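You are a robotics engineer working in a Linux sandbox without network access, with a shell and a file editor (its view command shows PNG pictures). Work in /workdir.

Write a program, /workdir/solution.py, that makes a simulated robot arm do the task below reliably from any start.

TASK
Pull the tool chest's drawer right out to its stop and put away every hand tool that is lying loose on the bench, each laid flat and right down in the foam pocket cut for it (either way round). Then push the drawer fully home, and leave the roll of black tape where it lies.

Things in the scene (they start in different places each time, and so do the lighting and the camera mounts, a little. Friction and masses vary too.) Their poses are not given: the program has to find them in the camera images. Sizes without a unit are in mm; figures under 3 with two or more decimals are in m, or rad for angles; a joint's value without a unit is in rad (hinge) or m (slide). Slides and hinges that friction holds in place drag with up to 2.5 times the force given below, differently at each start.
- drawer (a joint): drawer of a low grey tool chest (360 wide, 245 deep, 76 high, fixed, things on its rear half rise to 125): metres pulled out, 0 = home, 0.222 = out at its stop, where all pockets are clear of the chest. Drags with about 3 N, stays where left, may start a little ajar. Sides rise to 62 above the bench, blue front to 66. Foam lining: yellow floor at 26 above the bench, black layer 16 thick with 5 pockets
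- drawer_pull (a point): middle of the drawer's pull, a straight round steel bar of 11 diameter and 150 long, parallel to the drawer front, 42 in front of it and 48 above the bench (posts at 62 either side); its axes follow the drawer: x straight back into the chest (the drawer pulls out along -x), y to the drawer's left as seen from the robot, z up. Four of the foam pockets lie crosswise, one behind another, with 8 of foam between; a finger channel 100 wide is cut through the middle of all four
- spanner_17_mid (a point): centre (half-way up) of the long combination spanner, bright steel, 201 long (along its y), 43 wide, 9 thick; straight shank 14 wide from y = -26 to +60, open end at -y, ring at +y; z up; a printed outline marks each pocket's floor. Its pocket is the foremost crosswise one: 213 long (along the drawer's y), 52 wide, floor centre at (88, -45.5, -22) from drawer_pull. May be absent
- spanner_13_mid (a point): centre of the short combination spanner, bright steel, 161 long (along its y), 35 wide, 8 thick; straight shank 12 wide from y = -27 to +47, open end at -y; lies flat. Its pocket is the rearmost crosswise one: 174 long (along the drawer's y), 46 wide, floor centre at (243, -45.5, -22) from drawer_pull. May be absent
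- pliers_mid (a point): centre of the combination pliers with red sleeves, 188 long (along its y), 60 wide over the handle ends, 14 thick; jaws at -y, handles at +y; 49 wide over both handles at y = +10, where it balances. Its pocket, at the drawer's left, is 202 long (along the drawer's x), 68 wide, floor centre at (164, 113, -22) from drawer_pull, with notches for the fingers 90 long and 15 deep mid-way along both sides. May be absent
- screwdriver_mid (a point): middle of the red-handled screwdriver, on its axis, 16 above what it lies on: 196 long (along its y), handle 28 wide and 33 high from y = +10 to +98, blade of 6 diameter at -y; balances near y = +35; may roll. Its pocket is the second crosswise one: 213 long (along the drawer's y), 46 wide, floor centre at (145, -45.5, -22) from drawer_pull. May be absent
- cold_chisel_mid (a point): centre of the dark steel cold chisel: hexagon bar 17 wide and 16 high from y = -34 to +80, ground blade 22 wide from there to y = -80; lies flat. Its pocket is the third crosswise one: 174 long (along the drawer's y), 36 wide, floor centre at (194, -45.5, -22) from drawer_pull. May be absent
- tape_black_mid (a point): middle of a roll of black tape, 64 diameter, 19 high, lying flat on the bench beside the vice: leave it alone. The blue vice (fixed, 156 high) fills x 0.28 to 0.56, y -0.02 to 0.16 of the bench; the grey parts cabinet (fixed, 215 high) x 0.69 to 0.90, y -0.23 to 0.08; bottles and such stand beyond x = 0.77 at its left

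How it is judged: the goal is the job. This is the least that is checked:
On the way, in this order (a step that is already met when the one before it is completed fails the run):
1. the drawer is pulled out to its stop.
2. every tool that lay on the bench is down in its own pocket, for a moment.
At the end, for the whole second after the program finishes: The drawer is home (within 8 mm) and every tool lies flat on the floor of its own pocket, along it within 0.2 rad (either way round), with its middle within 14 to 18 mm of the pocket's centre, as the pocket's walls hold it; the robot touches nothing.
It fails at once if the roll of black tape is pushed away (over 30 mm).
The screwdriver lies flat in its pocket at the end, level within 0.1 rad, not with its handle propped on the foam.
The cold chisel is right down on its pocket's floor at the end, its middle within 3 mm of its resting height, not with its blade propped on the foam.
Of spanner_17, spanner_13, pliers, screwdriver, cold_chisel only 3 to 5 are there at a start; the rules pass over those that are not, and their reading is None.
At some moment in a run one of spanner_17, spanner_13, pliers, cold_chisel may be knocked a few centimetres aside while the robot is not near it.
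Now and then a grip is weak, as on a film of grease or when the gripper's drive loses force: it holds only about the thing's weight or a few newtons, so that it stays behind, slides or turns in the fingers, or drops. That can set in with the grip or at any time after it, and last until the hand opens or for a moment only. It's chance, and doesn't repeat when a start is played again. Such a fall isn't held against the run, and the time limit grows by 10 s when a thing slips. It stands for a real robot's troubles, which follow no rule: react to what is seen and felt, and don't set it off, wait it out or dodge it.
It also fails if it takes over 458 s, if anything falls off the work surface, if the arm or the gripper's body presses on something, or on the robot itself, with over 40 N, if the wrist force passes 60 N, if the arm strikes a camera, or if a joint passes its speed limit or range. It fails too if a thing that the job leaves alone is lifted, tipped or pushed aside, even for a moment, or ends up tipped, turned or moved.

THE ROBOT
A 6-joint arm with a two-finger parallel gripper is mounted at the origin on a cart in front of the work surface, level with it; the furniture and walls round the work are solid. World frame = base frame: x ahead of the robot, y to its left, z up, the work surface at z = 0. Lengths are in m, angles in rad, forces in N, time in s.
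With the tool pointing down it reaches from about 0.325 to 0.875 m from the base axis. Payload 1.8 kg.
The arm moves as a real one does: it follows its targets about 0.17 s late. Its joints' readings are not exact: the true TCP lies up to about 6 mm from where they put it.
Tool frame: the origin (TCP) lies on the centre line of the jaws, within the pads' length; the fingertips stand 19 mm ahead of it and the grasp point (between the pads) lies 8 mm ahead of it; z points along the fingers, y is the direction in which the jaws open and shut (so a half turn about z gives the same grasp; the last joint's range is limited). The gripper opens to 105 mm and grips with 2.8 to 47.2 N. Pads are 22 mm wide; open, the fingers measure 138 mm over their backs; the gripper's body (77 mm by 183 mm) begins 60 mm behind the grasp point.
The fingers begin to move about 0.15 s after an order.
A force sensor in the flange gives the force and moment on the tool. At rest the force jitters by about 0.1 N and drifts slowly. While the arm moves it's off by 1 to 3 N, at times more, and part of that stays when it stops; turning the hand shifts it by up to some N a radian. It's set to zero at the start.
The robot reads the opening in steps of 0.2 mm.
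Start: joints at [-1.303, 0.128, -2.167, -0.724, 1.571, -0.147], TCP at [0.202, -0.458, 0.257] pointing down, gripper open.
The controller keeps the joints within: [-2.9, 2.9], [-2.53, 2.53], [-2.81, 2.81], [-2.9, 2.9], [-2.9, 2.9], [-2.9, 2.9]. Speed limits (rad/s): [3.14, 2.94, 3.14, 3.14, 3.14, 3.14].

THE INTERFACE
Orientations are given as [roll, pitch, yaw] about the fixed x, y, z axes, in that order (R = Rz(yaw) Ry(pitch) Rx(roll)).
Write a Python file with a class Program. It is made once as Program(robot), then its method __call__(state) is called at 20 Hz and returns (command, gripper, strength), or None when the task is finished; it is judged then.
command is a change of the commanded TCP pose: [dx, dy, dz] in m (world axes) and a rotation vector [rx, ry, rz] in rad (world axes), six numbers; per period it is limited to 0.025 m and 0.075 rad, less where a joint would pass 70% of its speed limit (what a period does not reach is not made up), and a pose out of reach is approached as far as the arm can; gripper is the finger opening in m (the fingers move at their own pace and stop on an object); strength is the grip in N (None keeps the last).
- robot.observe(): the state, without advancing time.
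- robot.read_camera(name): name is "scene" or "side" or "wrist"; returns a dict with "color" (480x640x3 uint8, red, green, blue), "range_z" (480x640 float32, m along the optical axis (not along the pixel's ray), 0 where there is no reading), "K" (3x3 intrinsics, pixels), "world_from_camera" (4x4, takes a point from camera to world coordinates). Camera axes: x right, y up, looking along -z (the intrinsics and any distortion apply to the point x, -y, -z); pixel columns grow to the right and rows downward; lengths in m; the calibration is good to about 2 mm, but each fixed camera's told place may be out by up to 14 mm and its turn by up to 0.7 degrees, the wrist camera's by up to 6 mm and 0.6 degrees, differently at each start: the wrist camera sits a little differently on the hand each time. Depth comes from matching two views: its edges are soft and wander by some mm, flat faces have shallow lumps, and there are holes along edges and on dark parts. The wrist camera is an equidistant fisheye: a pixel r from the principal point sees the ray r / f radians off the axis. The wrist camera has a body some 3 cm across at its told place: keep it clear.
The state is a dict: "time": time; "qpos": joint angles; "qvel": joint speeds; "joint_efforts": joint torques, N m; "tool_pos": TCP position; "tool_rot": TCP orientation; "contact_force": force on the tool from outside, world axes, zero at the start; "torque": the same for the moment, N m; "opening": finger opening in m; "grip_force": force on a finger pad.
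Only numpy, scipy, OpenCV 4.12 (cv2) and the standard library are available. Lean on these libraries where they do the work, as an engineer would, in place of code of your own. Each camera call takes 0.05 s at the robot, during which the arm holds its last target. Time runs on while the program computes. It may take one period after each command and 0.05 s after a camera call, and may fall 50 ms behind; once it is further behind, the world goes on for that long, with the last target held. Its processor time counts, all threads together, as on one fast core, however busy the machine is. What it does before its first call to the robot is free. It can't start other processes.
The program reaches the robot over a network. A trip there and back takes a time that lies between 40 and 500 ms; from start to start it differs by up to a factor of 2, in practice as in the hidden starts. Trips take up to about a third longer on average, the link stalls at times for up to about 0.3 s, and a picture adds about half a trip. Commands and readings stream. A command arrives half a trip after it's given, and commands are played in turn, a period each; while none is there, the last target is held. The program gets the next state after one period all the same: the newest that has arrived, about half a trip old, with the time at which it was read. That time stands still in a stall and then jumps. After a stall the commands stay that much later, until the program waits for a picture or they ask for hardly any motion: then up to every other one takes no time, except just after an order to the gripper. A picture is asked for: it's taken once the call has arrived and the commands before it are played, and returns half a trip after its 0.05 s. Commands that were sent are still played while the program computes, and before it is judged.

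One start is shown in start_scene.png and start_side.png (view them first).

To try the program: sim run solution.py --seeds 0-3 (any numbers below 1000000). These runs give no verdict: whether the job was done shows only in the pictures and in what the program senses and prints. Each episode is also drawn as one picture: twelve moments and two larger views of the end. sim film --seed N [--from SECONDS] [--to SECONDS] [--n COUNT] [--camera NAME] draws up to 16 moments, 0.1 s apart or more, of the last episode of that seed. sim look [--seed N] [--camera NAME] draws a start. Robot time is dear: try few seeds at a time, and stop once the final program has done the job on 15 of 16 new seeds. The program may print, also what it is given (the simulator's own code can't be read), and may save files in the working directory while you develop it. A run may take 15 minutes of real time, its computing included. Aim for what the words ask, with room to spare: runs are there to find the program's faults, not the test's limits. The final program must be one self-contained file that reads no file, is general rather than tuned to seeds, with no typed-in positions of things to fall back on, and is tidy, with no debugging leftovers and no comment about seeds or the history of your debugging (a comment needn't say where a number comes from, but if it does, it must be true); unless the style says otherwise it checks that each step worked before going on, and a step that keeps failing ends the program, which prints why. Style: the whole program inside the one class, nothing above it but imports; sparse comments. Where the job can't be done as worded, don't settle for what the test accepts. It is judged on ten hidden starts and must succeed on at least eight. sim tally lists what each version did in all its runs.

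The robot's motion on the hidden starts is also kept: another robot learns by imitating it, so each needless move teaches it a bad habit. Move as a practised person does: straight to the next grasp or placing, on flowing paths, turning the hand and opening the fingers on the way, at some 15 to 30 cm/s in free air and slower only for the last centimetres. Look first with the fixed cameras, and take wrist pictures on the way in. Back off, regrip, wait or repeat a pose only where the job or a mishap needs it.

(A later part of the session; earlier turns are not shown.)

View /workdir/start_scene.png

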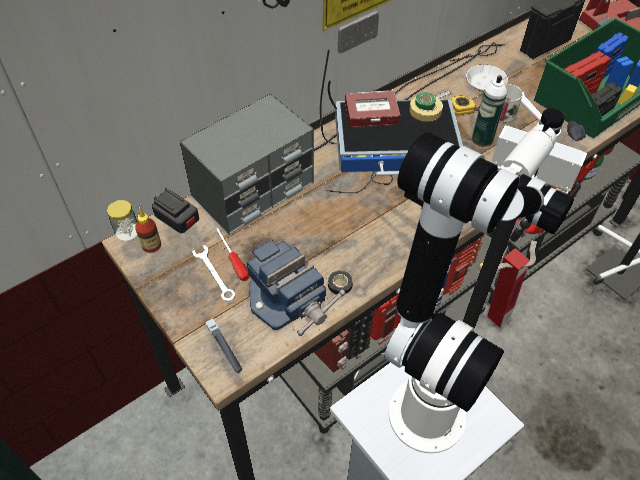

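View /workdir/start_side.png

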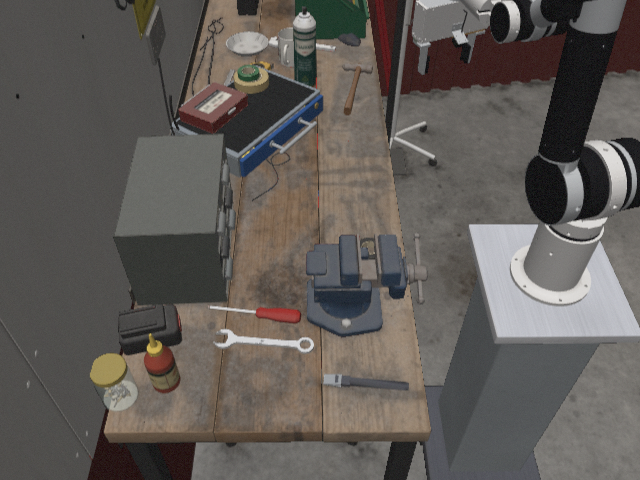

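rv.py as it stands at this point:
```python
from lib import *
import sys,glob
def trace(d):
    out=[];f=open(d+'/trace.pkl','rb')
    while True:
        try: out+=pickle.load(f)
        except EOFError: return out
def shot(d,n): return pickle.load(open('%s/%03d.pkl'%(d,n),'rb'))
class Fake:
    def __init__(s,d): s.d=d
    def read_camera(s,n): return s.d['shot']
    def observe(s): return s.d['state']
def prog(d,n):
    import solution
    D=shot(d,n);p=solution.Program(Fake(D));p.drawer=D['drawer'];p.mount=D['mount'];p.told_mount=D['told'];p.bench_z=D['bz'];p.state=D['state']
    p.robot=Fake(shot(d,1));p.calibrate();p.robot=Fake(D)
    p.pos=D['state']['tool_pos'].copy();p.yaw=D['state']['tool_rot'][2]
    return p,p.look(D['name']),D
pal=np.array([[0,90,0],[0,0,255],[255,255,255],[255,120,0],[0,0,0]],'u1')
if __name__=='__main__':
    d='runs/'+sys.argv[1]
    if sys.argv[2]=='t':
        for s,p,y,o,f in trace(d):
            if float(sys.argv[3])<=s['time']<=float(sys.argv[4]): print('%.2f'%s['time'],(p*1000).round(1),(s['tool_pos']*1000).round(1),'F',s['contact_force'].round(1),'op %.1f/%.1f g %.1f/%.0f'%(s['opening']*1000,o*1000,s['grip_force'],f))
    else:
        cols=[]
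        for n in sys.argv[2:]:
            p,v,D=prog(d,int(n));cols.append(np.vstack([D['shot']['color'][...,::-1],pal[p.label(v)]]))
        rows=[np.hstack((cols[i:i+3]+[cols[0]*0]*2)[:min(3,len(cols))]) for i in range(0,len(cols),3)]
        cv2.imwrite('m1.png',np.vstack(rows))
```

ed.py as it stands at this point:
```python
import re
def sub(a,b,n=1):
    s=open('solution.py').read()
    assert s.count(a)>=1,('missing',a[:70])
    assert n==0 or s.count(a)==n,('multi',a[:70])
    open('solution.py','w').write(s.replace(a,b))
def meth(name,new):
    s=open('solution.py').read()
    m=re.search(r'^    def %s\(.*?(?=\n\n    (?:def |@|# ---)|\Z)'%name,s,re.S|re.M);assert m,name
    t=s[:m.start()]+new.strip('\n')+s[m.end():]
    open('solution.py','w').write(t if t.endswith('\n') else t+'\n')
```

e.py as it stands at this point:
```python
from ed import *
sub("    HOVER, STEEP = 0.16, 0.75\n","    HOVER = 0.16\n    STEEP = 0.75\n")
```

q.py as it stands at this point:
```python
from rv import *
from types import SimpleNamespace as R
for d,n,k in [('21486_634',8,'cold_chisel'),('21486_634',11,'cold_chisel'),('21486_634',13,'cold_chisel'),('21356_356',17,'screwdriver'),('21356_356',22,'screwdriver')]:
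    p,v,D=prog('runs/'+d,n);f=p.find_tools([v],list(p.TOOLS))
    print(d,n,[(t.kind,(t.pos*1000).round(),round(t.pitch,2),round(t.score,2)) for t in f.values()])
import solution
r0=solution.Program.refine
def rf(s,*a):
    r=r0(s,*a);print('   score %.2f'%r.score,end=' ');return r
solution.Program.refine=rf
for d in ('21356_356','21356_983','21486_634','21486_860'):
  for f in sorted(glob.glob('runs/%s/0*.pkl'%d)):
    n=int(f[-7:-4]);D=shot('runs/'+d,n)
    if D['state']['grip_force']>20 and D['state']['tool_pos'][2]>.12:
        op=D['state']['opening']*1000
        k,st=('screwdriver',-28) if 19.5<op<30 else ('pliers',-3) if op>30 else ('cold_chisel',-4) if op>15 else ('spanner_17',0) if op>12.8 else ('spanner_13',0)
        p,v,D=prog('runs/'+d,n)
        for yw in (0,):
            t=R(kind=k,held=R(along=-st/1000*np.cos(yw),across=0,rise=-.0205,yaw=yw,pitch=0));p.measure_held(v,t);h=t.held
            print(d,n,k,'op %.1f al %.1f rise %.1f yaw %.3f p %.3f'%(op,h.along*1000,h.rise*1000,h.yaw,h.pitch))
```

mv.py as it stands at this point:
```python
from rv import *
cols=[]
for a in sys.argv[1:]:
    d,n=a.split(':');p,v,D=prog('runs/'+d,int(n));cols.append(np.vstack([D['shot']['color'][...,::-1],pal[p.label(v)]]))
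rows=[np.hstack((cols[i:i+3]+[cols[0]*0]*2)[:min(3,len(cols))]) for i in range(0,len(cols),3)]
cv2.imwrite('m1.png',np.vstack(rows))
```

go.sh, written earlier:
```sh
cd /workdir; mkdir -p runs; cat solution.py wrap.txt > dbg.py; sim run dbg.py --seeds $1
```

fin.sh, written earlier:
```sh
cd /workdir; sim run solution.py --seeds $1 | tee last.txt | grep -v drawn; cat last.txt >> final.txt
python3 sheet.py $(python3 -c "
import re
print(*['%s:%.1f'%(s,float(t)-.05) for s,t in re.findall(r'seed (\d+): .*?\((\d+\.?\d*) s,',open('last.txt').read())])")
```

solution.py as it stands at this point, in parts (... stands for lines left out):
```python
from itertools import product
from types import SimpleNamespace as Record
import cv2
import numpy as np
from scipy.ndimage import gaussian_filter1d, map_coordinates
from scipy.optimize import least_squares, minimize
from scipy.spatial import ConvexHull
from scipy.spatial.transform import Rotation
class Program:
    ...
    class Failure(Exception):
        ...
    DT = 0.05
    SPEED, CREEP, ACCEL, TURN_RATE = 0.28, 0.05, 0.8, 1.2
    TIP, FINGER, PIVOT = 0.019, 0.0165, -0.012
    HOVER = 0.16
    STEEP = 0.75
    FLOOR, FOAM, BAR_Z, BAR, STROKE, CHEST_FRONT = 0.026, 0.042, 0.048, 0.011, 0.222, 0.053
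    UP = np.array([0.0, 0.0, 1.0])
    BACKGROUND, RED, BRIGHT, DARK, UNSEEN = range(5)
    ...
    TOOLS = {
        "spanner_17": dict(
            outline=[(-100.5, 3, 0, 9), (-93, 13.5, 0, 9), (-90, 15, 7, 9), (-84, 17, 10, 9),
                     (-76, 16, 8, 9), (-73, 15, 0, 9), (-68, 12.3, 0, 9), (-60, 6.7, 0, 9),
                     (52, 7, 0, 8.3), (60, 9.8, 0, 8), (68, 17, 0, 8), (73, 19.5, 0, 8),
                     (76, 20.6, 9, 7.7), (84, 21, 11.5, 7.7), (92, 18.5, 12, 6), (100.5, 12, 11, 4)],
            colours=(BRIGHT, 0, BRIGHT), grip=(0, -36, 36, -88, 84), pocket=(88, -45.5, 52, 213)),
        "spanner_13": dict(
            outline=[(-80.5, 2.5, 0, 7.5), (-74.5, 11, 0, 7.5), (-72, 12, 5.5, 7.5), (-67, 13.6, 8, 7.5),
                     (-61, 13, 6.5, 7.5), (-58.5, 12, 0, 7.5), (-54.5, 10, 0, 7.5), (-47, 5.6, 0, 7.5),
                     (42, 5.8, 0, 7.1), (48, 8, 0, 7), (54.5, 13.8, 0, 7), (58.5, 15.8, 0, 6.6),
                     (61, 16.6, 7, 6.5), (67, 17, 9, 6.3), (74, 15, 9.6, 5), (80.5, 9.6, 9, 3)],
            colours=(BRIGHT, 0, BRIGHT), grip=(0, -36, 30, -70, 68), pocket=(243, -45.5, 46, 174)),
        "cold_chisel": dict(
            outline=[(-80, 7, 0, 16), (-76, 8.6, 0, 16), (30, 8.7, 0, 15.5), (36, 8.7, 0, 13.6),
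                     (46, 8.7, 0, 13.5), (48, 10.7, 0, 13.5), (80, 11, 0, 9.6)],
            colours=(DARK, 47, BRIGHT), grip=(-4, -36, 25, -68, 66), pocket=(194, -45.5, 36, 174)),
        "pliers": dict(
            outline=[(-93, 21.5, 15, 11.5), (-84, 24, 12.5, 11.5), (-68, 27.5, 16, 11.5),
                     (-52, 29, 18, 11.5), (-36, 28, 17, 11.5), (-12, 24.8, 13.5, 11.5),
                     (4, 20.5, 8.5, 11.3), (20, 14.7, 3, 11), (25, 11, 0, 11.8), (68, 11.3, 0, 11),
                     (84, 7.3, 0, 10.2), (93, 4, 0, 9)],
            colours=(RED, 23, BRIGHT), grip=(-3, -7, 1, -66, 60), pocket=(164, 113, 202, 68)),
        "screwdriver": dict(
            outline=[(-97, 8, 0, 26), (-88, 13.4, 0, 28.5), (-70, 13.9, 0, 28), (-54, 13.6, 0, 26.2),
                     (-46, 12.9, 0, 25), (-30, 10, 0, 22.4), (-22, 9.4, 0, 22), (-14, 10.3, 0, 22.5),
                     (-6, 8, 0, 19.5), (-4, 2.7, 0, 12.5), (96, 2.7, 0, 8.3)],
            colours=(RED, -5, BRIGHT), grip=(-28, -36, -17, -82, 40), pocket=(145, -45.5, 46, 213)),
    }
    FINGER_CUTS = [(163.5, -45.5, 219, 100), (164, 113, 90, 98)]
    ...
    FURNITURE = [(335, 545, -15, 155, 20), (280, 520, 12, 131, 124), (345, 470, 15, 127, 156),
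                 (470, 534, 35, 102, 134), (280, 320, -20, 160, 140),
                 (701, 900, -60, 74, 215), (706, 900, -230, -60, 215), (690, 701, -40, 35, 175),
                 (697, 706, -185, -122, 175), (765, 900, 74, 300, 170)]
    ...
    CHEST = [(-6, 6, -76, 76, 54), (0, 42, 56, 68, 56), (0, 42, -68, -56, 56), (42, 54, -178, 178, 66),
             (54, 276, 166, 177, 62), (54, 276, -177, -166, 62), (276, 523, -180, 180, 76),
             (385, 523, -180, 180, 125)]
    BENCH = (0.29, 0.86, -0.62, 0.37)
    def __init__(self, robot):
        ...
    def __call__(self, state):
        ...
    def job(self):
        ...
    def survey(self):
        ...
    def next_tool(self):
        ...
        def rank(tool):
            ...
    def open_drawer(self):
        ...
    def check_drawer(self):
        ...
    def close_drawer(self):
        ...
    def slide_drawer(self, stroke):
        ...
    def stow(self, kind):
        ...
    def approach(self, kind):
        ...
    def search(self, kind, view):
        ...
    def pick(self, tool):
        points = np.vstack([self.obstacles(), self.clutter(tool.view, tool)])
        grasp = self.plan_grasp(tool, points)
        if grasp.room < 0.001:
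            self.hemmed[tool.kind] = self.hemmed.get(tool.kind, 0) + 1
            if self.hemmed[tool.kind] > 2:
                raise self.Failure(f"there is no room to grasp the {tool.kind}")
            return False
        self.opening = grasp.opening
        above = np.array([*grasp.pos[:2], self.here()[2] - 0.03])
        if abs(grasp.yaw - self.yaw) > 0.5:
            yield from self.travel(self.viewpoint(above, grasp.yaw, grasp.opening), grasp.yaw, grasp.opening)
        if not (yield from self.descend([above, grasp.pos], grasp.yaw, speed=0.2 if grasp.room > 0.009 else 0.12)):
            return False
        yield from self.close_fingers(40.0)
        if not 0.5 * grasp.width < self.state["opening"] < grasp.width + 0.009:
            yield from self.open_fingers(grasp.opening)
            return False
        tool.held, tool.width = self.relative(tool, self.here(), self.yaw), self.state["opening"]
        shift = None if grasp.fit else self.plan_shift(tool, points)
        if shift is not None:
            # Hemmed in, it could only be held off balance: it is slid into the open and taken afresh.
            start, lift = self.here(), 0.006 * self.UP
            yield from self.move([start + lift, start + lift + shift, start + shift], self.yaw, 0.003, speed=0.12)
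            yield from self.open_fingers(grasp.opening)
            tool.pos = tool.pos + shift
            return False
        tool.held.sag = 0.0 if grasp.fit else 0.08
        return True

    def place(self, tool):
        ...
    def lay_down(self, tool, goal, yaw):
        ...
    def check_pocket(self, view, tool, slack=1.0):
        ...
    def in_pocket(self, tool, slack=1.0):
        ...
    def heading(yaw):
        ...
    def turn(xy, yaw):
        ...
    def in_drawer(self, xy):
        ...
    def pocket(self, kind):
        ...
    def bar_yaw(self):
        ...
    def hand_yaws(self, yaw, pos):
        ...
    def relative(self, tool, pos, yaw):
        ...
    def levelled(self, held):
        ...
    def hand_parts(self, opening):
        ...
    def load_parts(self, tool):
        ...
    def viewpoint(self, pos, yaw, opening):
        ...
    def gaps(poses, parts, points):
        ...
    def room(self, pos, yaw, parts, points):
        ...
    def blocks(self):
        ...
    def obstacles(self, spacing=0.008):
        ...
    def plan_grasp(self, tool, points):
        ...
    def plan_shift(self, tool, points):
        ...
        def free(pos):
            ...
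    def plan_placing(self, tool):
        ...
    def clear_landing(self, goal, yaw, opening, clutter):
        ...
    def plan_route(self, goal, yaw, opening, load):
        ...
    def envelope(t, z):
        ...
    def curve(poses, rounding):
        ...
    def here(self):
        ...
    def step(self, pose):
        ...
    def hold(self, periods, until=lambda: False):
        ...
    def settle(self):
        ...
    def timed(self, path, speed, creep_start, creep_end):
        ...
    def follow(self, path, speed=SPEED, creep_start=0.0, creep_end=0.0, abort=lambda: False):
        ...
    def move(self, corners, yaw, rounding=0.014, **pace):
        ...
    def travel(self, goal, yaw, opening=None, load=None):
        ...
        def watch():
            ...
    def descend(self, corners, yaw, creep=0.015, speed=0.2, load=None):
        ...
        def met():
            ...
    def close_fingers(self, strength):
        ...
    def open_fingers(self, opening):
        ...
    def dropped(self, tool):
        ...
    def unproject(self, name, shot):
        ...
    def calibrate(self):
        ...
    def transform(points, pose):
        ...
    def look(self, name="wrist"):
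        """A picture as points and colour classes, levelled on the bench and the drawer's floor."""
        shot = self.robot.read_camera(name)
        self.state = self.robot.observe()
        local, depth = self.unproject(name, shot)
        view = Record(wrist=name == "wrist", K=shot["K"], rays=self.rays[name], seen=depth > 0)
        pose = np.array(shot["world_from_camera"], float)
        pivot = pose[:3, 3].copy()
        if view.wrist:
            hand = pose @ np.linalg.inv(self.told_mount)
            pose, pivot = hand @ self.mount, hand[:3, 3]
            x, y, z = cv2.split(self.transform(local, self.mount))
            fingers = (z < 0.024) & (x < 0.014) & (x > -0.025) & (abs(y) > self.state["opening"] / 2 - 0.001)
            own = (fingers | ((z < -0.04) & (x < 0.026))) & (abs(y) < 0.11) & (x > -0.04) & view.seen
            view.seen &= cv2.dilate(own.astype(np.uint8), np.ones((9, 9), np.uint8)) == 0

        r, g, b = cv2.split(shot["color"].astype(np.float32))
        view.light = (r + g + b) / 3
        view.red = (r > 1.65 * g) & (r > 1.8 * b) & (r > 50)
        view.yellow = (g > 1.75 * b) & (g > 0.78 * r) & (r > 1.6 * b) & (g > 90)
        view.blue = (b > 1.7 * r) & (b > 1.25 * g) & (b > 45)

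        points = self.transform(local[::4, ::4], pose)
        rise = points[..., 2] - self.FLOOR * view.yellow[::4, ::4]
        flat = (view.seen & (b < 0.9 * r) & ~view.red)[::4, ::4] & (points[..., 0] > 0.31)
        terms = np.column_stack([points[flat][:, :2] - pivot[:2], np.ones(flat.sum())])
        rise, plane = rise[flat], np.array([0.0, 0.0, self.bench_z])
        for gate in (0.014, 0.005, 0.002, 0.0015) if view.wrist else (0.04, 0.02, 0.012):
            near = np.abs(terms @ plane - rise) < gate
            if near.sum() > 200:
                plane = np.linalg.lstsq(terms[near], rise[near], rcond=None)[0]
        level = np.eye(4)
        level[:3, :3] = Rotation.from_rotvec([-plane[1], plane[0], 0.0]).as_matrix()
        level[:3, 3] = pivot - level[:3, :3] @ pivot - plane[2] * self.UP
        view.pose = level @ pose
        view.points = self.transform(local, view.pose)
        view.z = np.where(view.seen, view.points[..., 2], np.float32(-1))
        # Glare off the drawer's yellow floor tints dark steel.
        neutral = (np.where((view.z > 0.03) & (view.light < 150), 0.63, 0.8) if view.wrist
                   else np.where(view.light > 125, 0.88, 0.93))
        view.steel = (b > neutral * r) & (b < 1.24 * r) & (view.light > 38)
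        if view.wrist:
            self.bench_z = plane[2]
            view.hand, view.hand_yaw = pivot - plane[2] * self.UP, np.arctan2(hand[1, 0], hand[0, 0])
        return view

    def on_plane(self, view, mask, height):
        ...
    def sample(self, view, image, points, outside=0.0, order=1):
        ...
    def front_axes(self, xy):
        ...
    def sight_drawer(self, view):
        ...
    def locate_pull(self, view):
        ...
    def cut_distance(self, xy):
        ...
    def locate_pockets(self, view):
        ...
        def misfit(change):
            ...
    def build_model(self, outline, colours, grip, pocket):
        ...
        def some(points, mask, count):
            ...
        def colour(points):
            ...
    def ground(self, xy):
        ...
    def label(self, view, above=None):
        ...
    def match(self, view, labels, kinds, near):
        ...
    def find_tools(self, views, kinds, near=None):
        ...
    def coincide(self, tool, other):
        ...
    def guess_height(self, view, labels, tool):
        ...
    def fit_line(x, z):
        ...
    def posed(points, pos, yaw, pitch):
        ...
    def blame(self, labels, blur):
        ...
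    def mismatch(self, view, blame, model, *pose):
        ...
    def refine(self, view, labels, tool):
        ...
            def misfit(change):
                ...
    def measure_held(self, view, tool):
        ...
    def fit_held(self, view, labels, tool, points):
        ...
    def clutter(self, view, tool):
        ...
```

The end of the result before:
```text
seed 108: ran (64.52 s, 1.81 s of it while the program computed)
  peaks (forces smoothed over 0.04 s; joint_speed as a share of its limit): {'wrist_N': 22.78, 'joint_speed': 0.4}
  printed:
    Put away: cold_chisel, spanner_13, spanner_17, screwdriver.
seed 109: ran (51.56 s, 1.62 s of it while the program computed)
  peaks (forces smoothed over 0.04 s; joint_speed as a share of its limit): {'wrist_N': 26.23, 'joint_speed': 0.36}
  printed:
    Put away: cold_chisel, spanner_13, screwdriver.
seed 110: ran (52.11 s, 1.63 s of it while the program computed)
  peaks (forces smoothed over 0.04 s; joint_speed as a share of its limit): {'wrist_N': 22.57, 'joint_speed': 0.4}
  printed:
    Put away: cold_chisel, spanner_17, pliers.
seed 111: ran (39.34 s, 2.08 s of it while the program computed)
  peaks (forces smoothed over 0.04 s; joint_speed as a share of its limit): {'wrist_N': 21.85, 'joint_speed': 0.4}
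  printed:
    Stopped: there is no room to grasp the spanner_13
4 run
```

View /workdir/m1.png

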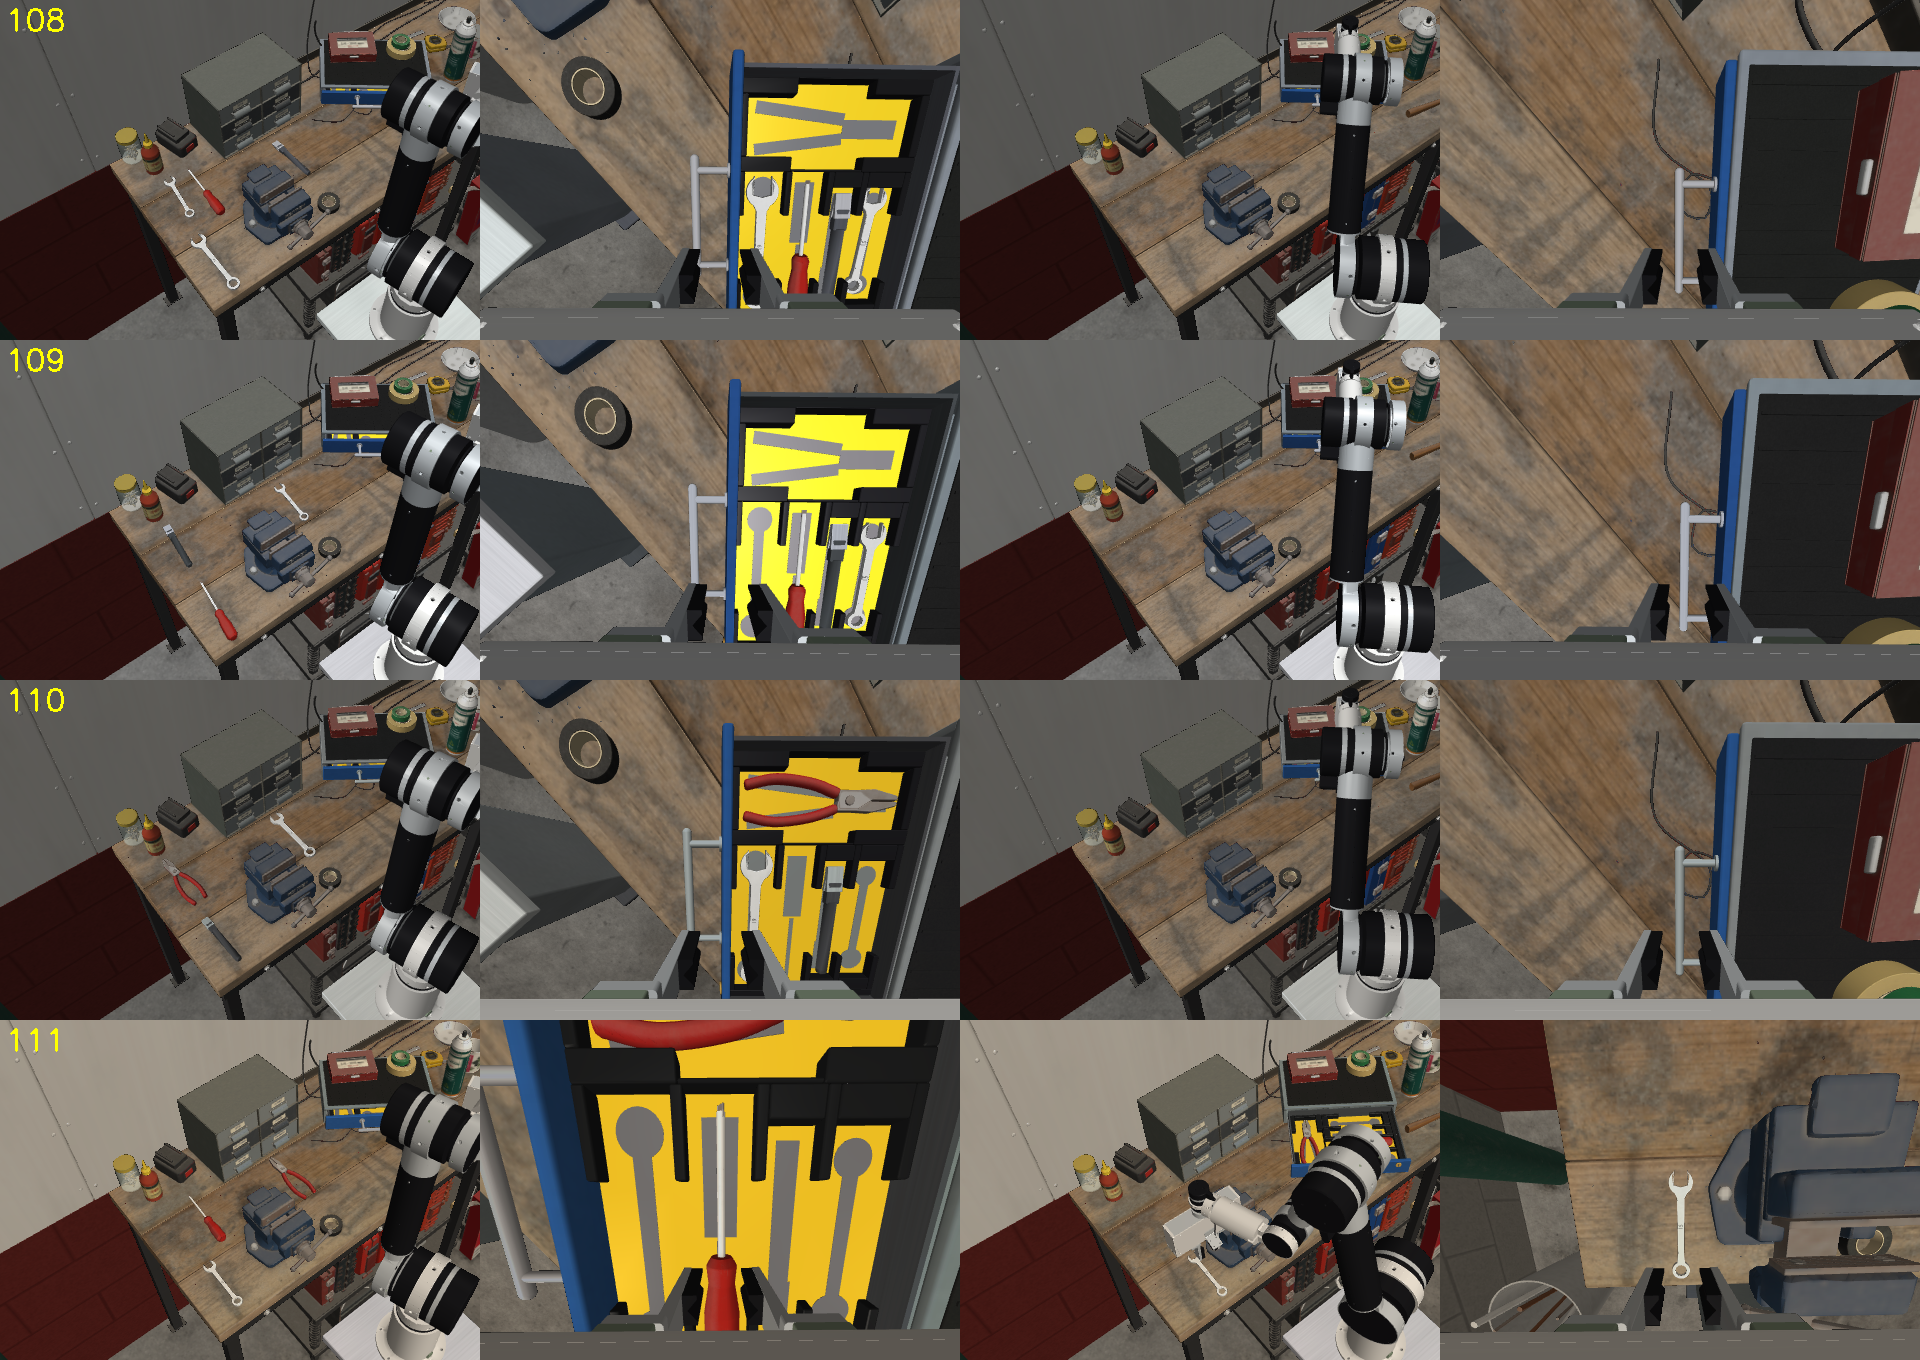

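```bash
cd /workdir && cat t5.py; python3 - <<'E'
from rv import *
tr=trace('runs/22224_429')
o=np.array([(s['time'],s['opening']) for s,*_ in tr]);d=np.diff(o,axis=0);m=d[:,0]>.01
v=d[m,1]/d[m,0];print(np.percentile(v[v>.02],[10,50,90]),np.percentile(v[v<-.02],[10,50,90]))
E
```

```text
from rv import *
from types import SimpleNamespace as R
from collections import Counter
p,v,D=prog('runs/20171_481',5);O=p.obstacles();rng=np.random.default_rng(0)
slots=np.array(((.588,-.09),(.638,.098),(.634,.177),(.657,.263),(.42,.274)))
def pts(t):
    m=p.models[t.kind];q=m.rim.copy();q[:,2]=np.interp(q[:,0],m.outline[:,0],m.outline[:,3]);return p.posed(q,t.pos,t.yaw,0)[::2]
from scipy.spatial import cKDTree
C=Counter();bad=[]
for it in range(400):
    ks=rng.permutation(list(p.TOOLS));T=[R(kind=k,pos=np.array([*(s+rng.uniform(-.008,.008,2)),0]),yaw=rng.uniform(-.13,.13),pitch=0.) for k,s in zip(ks,slots)]
    T=[T[i] for i in rng.permutation(5)[:4]];t=next(t for t in T if t.kind!='screwdriver')
    tree=cKDTree(np.vstack([p.obstacles(.003)]+[pts(o) for o in T if o is not t])[:,:2])
    d=p.heading(rng.uniform(0,6.3))*rng.uniform(.02,.07)/20;dy=rng.uniform(-.45,.45)/20
    for i in range(20):
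        for dd,yy in ((d,dy),(d,0),(d*[0,1,0],0),(d*[1,0,0],0)):
            n=R(kind=t.kind,pos=t.pos+dd,yaw=t.yaw+yy,pitch=0.)
            if tree.query(pts(n)[:,:2])[0].min()>min(.002,tree.query(pts(t)[:,:2])[0].min()-1e-5): t.pos,t.yaw=n.pos,n.yaw;break
    left=list(T);res='ok'
    while left:
        for u in left:
            P=np.vstack([O]+[pts(o) for o in left if o is not u]);p.yaw=0;p.bench_z=0;g=p.plan_grasp(u,P)
            if g.room>=.001:
                if not g.fit:
                    p.pos,p.yaw=g.pos,g.yaw;u.held=p.relative(u,g.pos,g.yaw);p.state['opening']=g.width
                    res='shift' if p.plan_shift(u,P) is not None else 'carry unfit '+u.kind
                if g.room<.003: C['tight']+=1
                left=[o for o in left if o is not u];break
        else: res='stuck';bad.append([(o.kind,o.pos[:2].round(3),round(o.yaw,2)) for o in left]);break
    C[res]+=1
print(C);[print(b) for b in bad]
[0.0316 0.0911 0.1773] [-0.1869 -0.1342 -0.0306]
```

```bash
cd /workdir && cp solution.py v_12seeds.py && cat > e.py <<'E'
from ed import *
meth('plan_grasp','''
    def grasp_options(self, tool):
        """Grasps along the tool. One taken from aside, fingers wide, keeps the hand's body off a wall."""
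        model = self.models[tool.kind]
        best, fit_from, fit_to, low, high = model.grip
        axis = self.heading(tool.yaw) * np.cos(tool.pitch) + self.UP * np.sin(tool.pitch)
        lowest = 0.0015 + 0.012 * abs(np.sin(tool.pitch))
        yaws = self.hand_yaws(tool.yaw, tool.pos)
        for station in best + 0.004 * np.arange(-25, 26):
            if not low <= station <= high:
                continue
            under_pads = np.abs(model.outline[:, 0] - station) < 0.011
            width, top = 2 * model.outline[under_pads, 1].max(), model.outline[under_pads, 3].min()
            fit = fit_from - 1e-6 < station < fit_to + 1e-6
            styles = list(product((0.018, 0.008), (lowest, max(lowest + 0.001, 0.5 * top)), [0.0]))
            if abs(station - best) < 0.013 and tool.pos[2] < 0.004:
                styles += [(0.011, lowest, share * (0.094 - width) / 2) for share in (-1, -0.7, -0.4, 0.4, 0.7, 1)]
            for yaw, (spare, tip, aside) in product(yaws, styles):
                cost = (abs(station - best) + 0.06 * (not fit) + 0.02 * abs(yaw - self.yaw)
                        + 2 * (0.018 - spare) + 6 * (tip - lowest) + 0.02 * bool(aside) + 1.2 * abs(aside))
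                sweep = aside * self.heading(yaw + np.pi / 2)
                yield Record(pos=tool.pos + station * axis + sweep + (tip + self.TIP) * self.UP, yaw=yaw, sweep=sweep,
                             opening=width + spare + 2 * abs(aside), width=width, fit=fit, cost=cost)

    def plan_grasp(self, tool, points):
        """Grasps as near the balance point as the room round the hand allows."""
        chosen, least = None, np.inf
        for grasp in sorted(self.grasp_options(tool), key=lambda g: g.cost):
            if grasp.cost >= least:
                break
            low, high = np.split(self.hand_parts(grasp.opening), [2])
            if grasp.sweep.any():
                middle = self.relative(tool, grasp.pos, grasp.yaw).along
                reach, half = 0.45 * self.models[tool.kind].length, self.models[tool.kind].width / 2
                low = np.array([(*low[0, :2], -low[0, 3], *low[0, 3:]),
                                (middle - reach, middle + reach, -half, half, -self.TIP)])
            fingers, body = (self.room(grasp.pos, grasp.yaw, parts, points) for parts in (low, high))
            grasp.room = min(fingers, body)
            cost = grasp.cost + 20 * max(0.004 - fingers, 0) + 12 * max(0.011 - body, 0) + (body < 0.004) / 4
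            cost += grasp.room < 0.001
            if cost < least:
                chosen, least = grasp, cost
        return chosen
''')
sub('''        tool.held, tool.width = self.relative(tool, self.here(), self.yaw), self.state["opening"]
''','''        tool.pos = tool.pos + grasp.sweep
        tool.held, tool.width = self.relative(tool, self.here(), self.yaw), self.state["opening"]
''')
s=open('wrap.txt').read()
s=s.replace("s.P('pick', r, ","s.P('pick', r, 'sweep %.0f' % (np.linalg.norm(g.sweep) * 1000), ")
open('wrap.txt','w').write(s)
s=open('t5.py').read()
s=s.replace("                if not g.fit:","                if g.sweep.any(): C['sweep']+=1;u.pos=u.pos+g.sweep\n                if not g.fit:").replace("rng.uniform(.02,.07)","rng.uniform(.03,.08)")
open('t5.py','w').write(s)
E
python3 e.py; time python3 t5.py; sh go.sh 111
```

```text
Counter({'ok': 361, 'sweep': 53, 'shift': 14, 'tight': 13, 'carry unfit pliers': 9, 'stuck': 8, 'carry unfit spanner_13': 4, 'carry unfit cold_chisel': 2, 'carry unfit spanner_17': 1, 'carry unfit screwdriver': 1})
[(np.str_('cold_chisel'), array([0.661, 0.129]), 0.26), (np.str_('spanner_17'), array([0.636, 0.097]), 0.12)]
[(np.str_('pliers'), array([0.673, 0.149]), 0.24), (np.str_('cold_chisel'), array([0.645, 0.098]), 0.09)]
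[(np.str_('pliers'), array([0.672, 0.216]), 0.22), (np.str_('spanner_13'), array([0.656, 0.258]), -0.03)]
[(np.str_('spanner_13'), array([0.626, 0.136]), 0.1), (np.str_('pliers'), array([0.634, 0.178]), -0.1)]
[(np.str_('pliers'), array([0.67 , 0.146]), -0.0), (np.str_('screwdriver'), array([0.639, 0.105]), 0.04)]
[(np.str_('cold_chisel'), array([0.674, 0.128]), 0.04), (np.str_('pliers'), array([0.641, 0.09 ]), 0.06)]
[(np.str_('pliers'), array([0.669, 0.151]), 0.12), (np.str_('cold_chisel'), array([0.632, 0.106]), 0.01)]
[(np.str_('pliers'), array([0.669, 0.217]), -0.12), (np.str_('spanner_13'), array([0.662, 0.261]), -0.12)]
seed 111: ran (54.84 s, 2.3 s of it while the program computed)
  peaks (forces smoothed over 0.04 s; joint_speed as a share of its limit): {'wrist_N': 23.46, 'joint_speed': 0.4}
  printed:
    /workdir/runs/22831_857
    1.2 #3 found spanner_13(427 257 0.0 y-0.020 p0.000 s0.93) screwdriver(605 193 0.0 y-0.060 p0.000 s0.83) pliers(569 -86 0.0 y0.025 p0.000 s0.70)
    4.6 #4 pull [ 530.6 -413.6] d [0.2 8.6] -0.628 ajar 22.6
    9.3 #4 slide -199.4 moved 200.3 open 17.3 True
    11.8 #5 found pliers(595 -93 0.5 y0.030 p0.002 s0.94)
    13.9 #5 pick True sweep 0 st -3 room 27 w 50.0 op 46.8 tip 2.0 bz -2.3
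    16.1 #6 held d along 0.8 across 0.0 rise -0.6 yaw 0.001 pitch -0.020 op 46.8 drawer -0.1 -0.2 0.001
    18.1 #7 check pliers ok al -1.4 ac -0.2 z 0.6 yaw 0.009 p -0.002 s 0.72
    21.7 #8 found spanner_13(405 201 0.0 y-0.029 p0.005 s0.77)
    22.8 #9 found spanner_13(405 201 -0.2 y-0.021 p0.009 s0.97)
    22.8 #9 pick False sweep 0 st 16 room 0 w 11.5 op 101.3 tip 1.6 bz -1.7
    24.6 #10 found screwdriver(628 187 0.7 y-0.055 p0.010 s0.98)
    26.7 #10 pick True sweep 0 st -28 room 39 w 23.1 op 24.9 tip 2.1 bz -2.5
    30.8 #11 held d along -1.6 across -0.0 rise -0.2 yaw -0.001 pitch 0.004 op 24.9 drawer 0.0 0.6 -0.003
    32.7 #12 check screwdriver ok al -1.1 ac 0.3 z 1.1 yaw 0.002 p 0.011 s 0.85
    36.9 #13 found spanner_13(405 200 0.0 y-0.022 p0.007 s0.96)
    39.4 #13 pick True sweep 41 st 0 room 18 w 11.5 op 10.5 tip 1.6 bz -1.7
    43.8 #14 held d along 0.8 across -0.0 rise -0.5 yaw -0.004 pitch -0.006 op 10.5 drawer -0.1 -0.2 0.002
    45.8 #15 check spanner_13 ok al -0.1 ac 0.7 z -0.1 yaw -0.001 p 0.006 s 0.74
    47.9 #16 check pliers ok al -1.4 ac 0.4 z 0.4 yaw 0.004 p 0.001 s 0.91
    47.9 #16 check screwdriver ok al -1.8 ac 0.1 z 0.6 yaw 0.012 p 0.003 s 0.74
    47.9 #16 check spanner_13 ok al -0.9 ac -1.0 z -0.6 yaw 0.004 p 0.008 s 0.91
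    52.3 #16 slide 222.0 moved 222.3 open 14.5 True
    53.4 #17 pull [ 548.4 -428.5] d [-0.2  0.1] -0.63 ajar -1.1
    Put away: pliers, screwdriver, spanner_13.
seed 111 drawn, picture: /workdir/pics/film_51_111.png
1 run

real	0m18.389s
user	0m18.795s
sys	0m0.105s
```

```bash
cd /workdir && cat > q.py <<'E'
from rv import *
for n in (9,13):
    p,v,D=prog('runs/22831_857',n);t=p.find_tools([v],['spanner_13'])['spanner_13'];C=p.clutter(v,t);print(n,v.hand.round(3),t.pos.round(3),len(C))
    m=(abs(C[:,0]-t.pos[0])<.1)&(C[:,1]>.17)&(C[:,1]<.35);print((C[m]*1000).round()[:40].tolist(),m.sum())
    g=p.plan_grasp(t,np.vstack([p.obstacles(),C]));print(g.room,g.sweep)
E
python3 q.py; python3 mv.py 22831_857:8 22831_857:9 22831_857:13
```

View /workdir/m1.png

```text
9 [0.392 0.251 0.157] [ 0.405  0.201 -0.   ] 4096
[[382.0, 209.0, 184.0], [382.0, 212.0, 183.0], [382.0, 216.0, 176.0], [385.0, 208.0, 186.0], [384.0, 211.0, 184.0], [385.0, 211.0, 185.0], [385.0, 212.0, 184.0], [385.0, 214.0, 185.0], [385.0, 216.0, 145.0], [385.0, 217.0, 155.0], [385.0, 217.0, 159.0], [385.0, 216.0, 161.0], [385.0, 217.0, 167.0], [385.0, 217.0, 171.0], [385.0, 217.0, 175.0], [385.0, 217.0, 178.0], [385.0, 216.0, 179.0], [385.0, 216.0, 182.0], [385.0, 215.0, 185.0], [385.0, 286.0, 148.0], [385.0, 286.0, 181.0], [385.0, 287.0, 184.0], [385.0, 289.0, 185.0], [383.0, 291.0, 184.0], [385.0, 292.0, 185.0], [384.0, 294.0, 184.0], [385.0, 294.0, 185.0], [388.0, 208.0, 186.0], [387.0, 208.0, 188.0], [387.0, 211.0, 184.0], [388.0, 211.0, 185.0], [388.0, 214.0, 148.0], [388.0, 214.0, 150.0], [388.0, 214.0, 152.0], [388.0, 214.0, 155.0], [388.0, 214.0, 160.0], [388.0, 214.0, 163.0], [388.0, 214.0, 173.0], [388.0, 214.0, 176.0], [388.0, 214.0, 179.0]] 348
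0.0 [0. 0. 0.]
13 [0.384 0.239 0.172] [0.405 0.2   0.   ] 3807
[] 0
0.017539918422698975 [0.0009 0.0413 0.    ]
```

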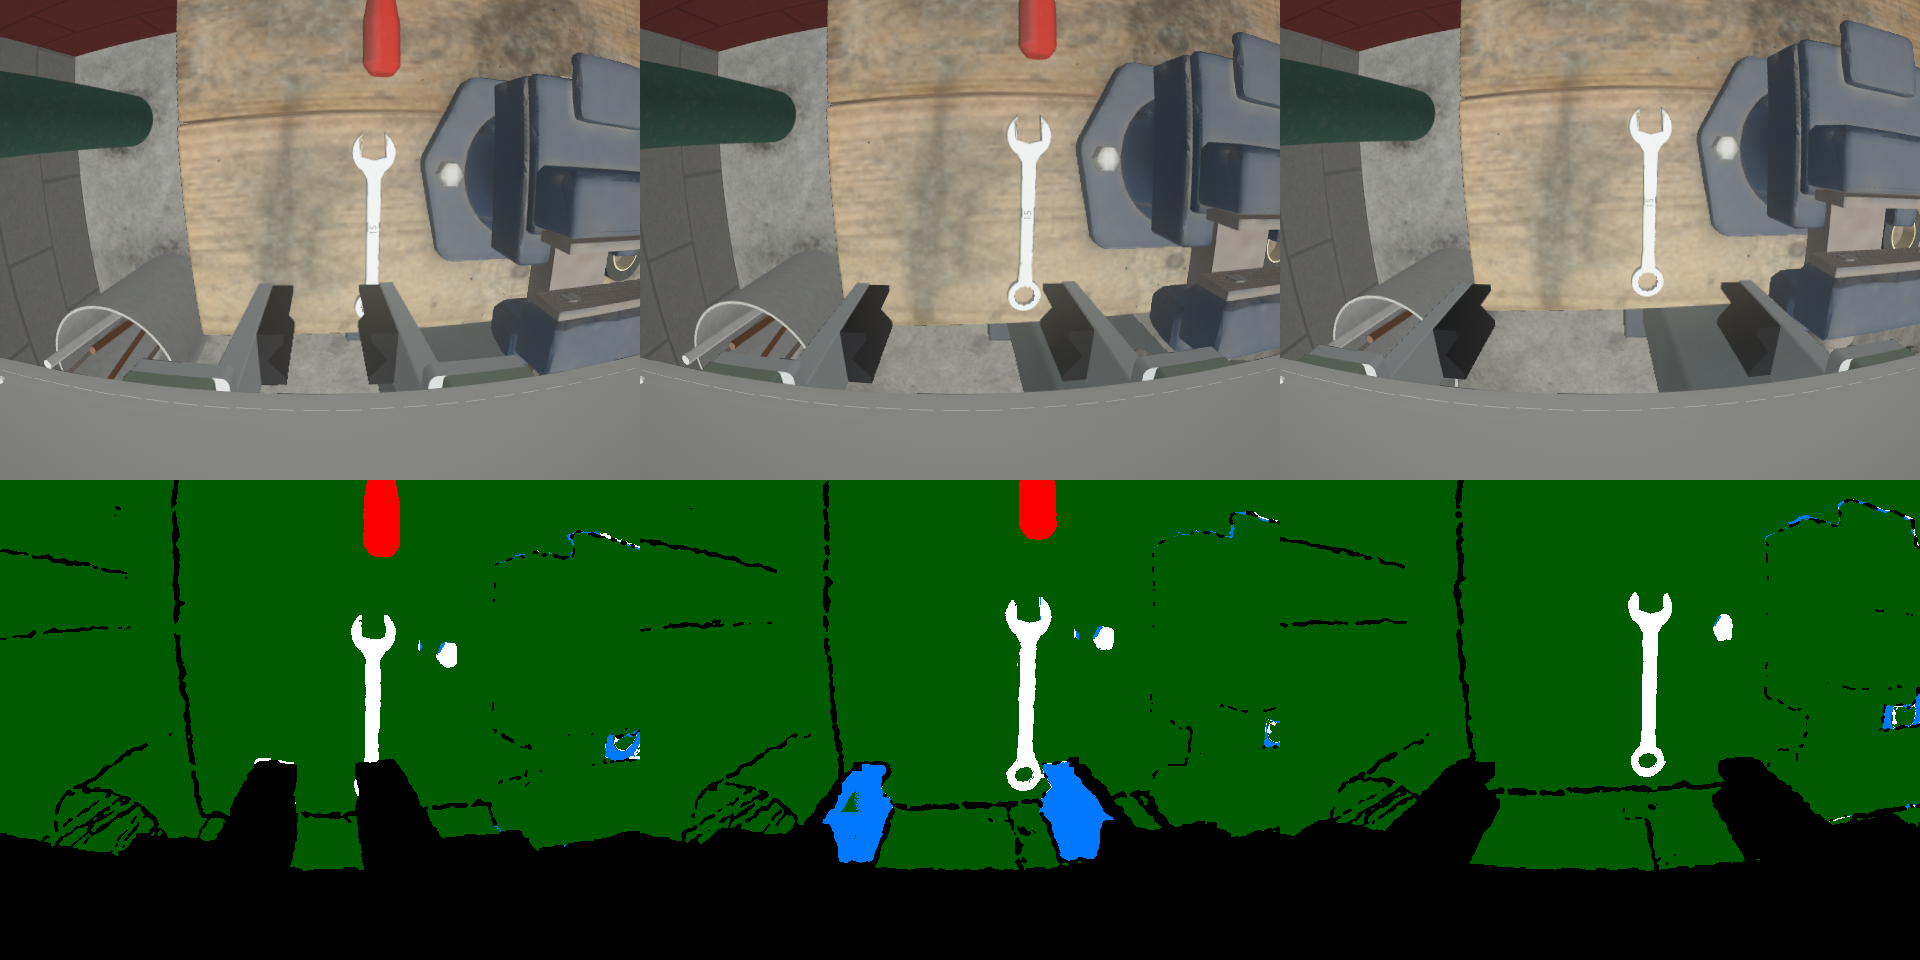

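```bash
cd /workdir && cat > e.py <<'E'
from ed import *
sub('''            fingers = (z < 0.024) & (x < 0.014) & (x > -0.025) & (abs(y) > self.state["opening"] / 2 - 0.001)
''','''            fingers = (z < 0.024) & (x < 0.014) & (x > -0.025)
            if self.state["grip_force"] > 0.3 or pivot[2] < 0.13:
                fingers &= abs(y) > self.state["opening"] / 2 - 0.001
''')
E
python3 e.py; python3 q.py; awk 'length>120' solution.py; python3 -m pyflakes solution.py; md5sum solution.py; : > final.txt; sh fin.sh 112-115
```

View /workdir/m1.png

```text
9 [0.392 0.251 0.157] [ 0.405  0.201 -0.   ] 3748
[] 0
0.01772502064704895 [0.0008 0.0413 0.    ]
13 [0.384 0.239 0.172] [0.405 0.2   0.   ] 3807
[] 0
0.017539918422698975 [0.0009 0.0413 0.    ]
75354ed5e2da73c3e4ce185af0197e6f  solution.py
seed 112: ran (62.13 s, 1.97 s of it while the program computed)
  peaks (forces smoothed over 0.04 s; joint_speed as a share of its limit): {'wrist_N': 22.41, 'joint_speed': 0.39}
  printed:
    Put away: cold_chisel, pliers, spanner_17, screwdriver.
seed 113: ran (32.78 s, 10.36 s of it while the program computed)
  peaks (forces smoothed over 0.04 s; joint_speed as a share of its limit): {'wrist_N': 24.59, 'joint_speed': 0.36}
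  printed:
    Stopped: the cold_chisel keeps failing to get into its pocket
seed 114: ran (51.96 s, 1.72 s of it while the program computed)
  peaks (forces smoothed over 0.04 s; joint_speed as a share of its limit): {'wrist_N': 25.6, 'joint_speed': 0.4}
  printed:
    Put away: cold_chisel, spanner_13, spanner_17.
seed 115: ran (71.73 s, 2.07 s of it while the program computed)
  peaks (forces smoothed over 0.04 s; joint_speed as a share of its limit): {'wrist_N': 29.01, 'joint_speed': 0.4}
  printed:
    Put away: cold_chisel, spanner_13, spanner_17, pliers, screwdriver.
4 run
```

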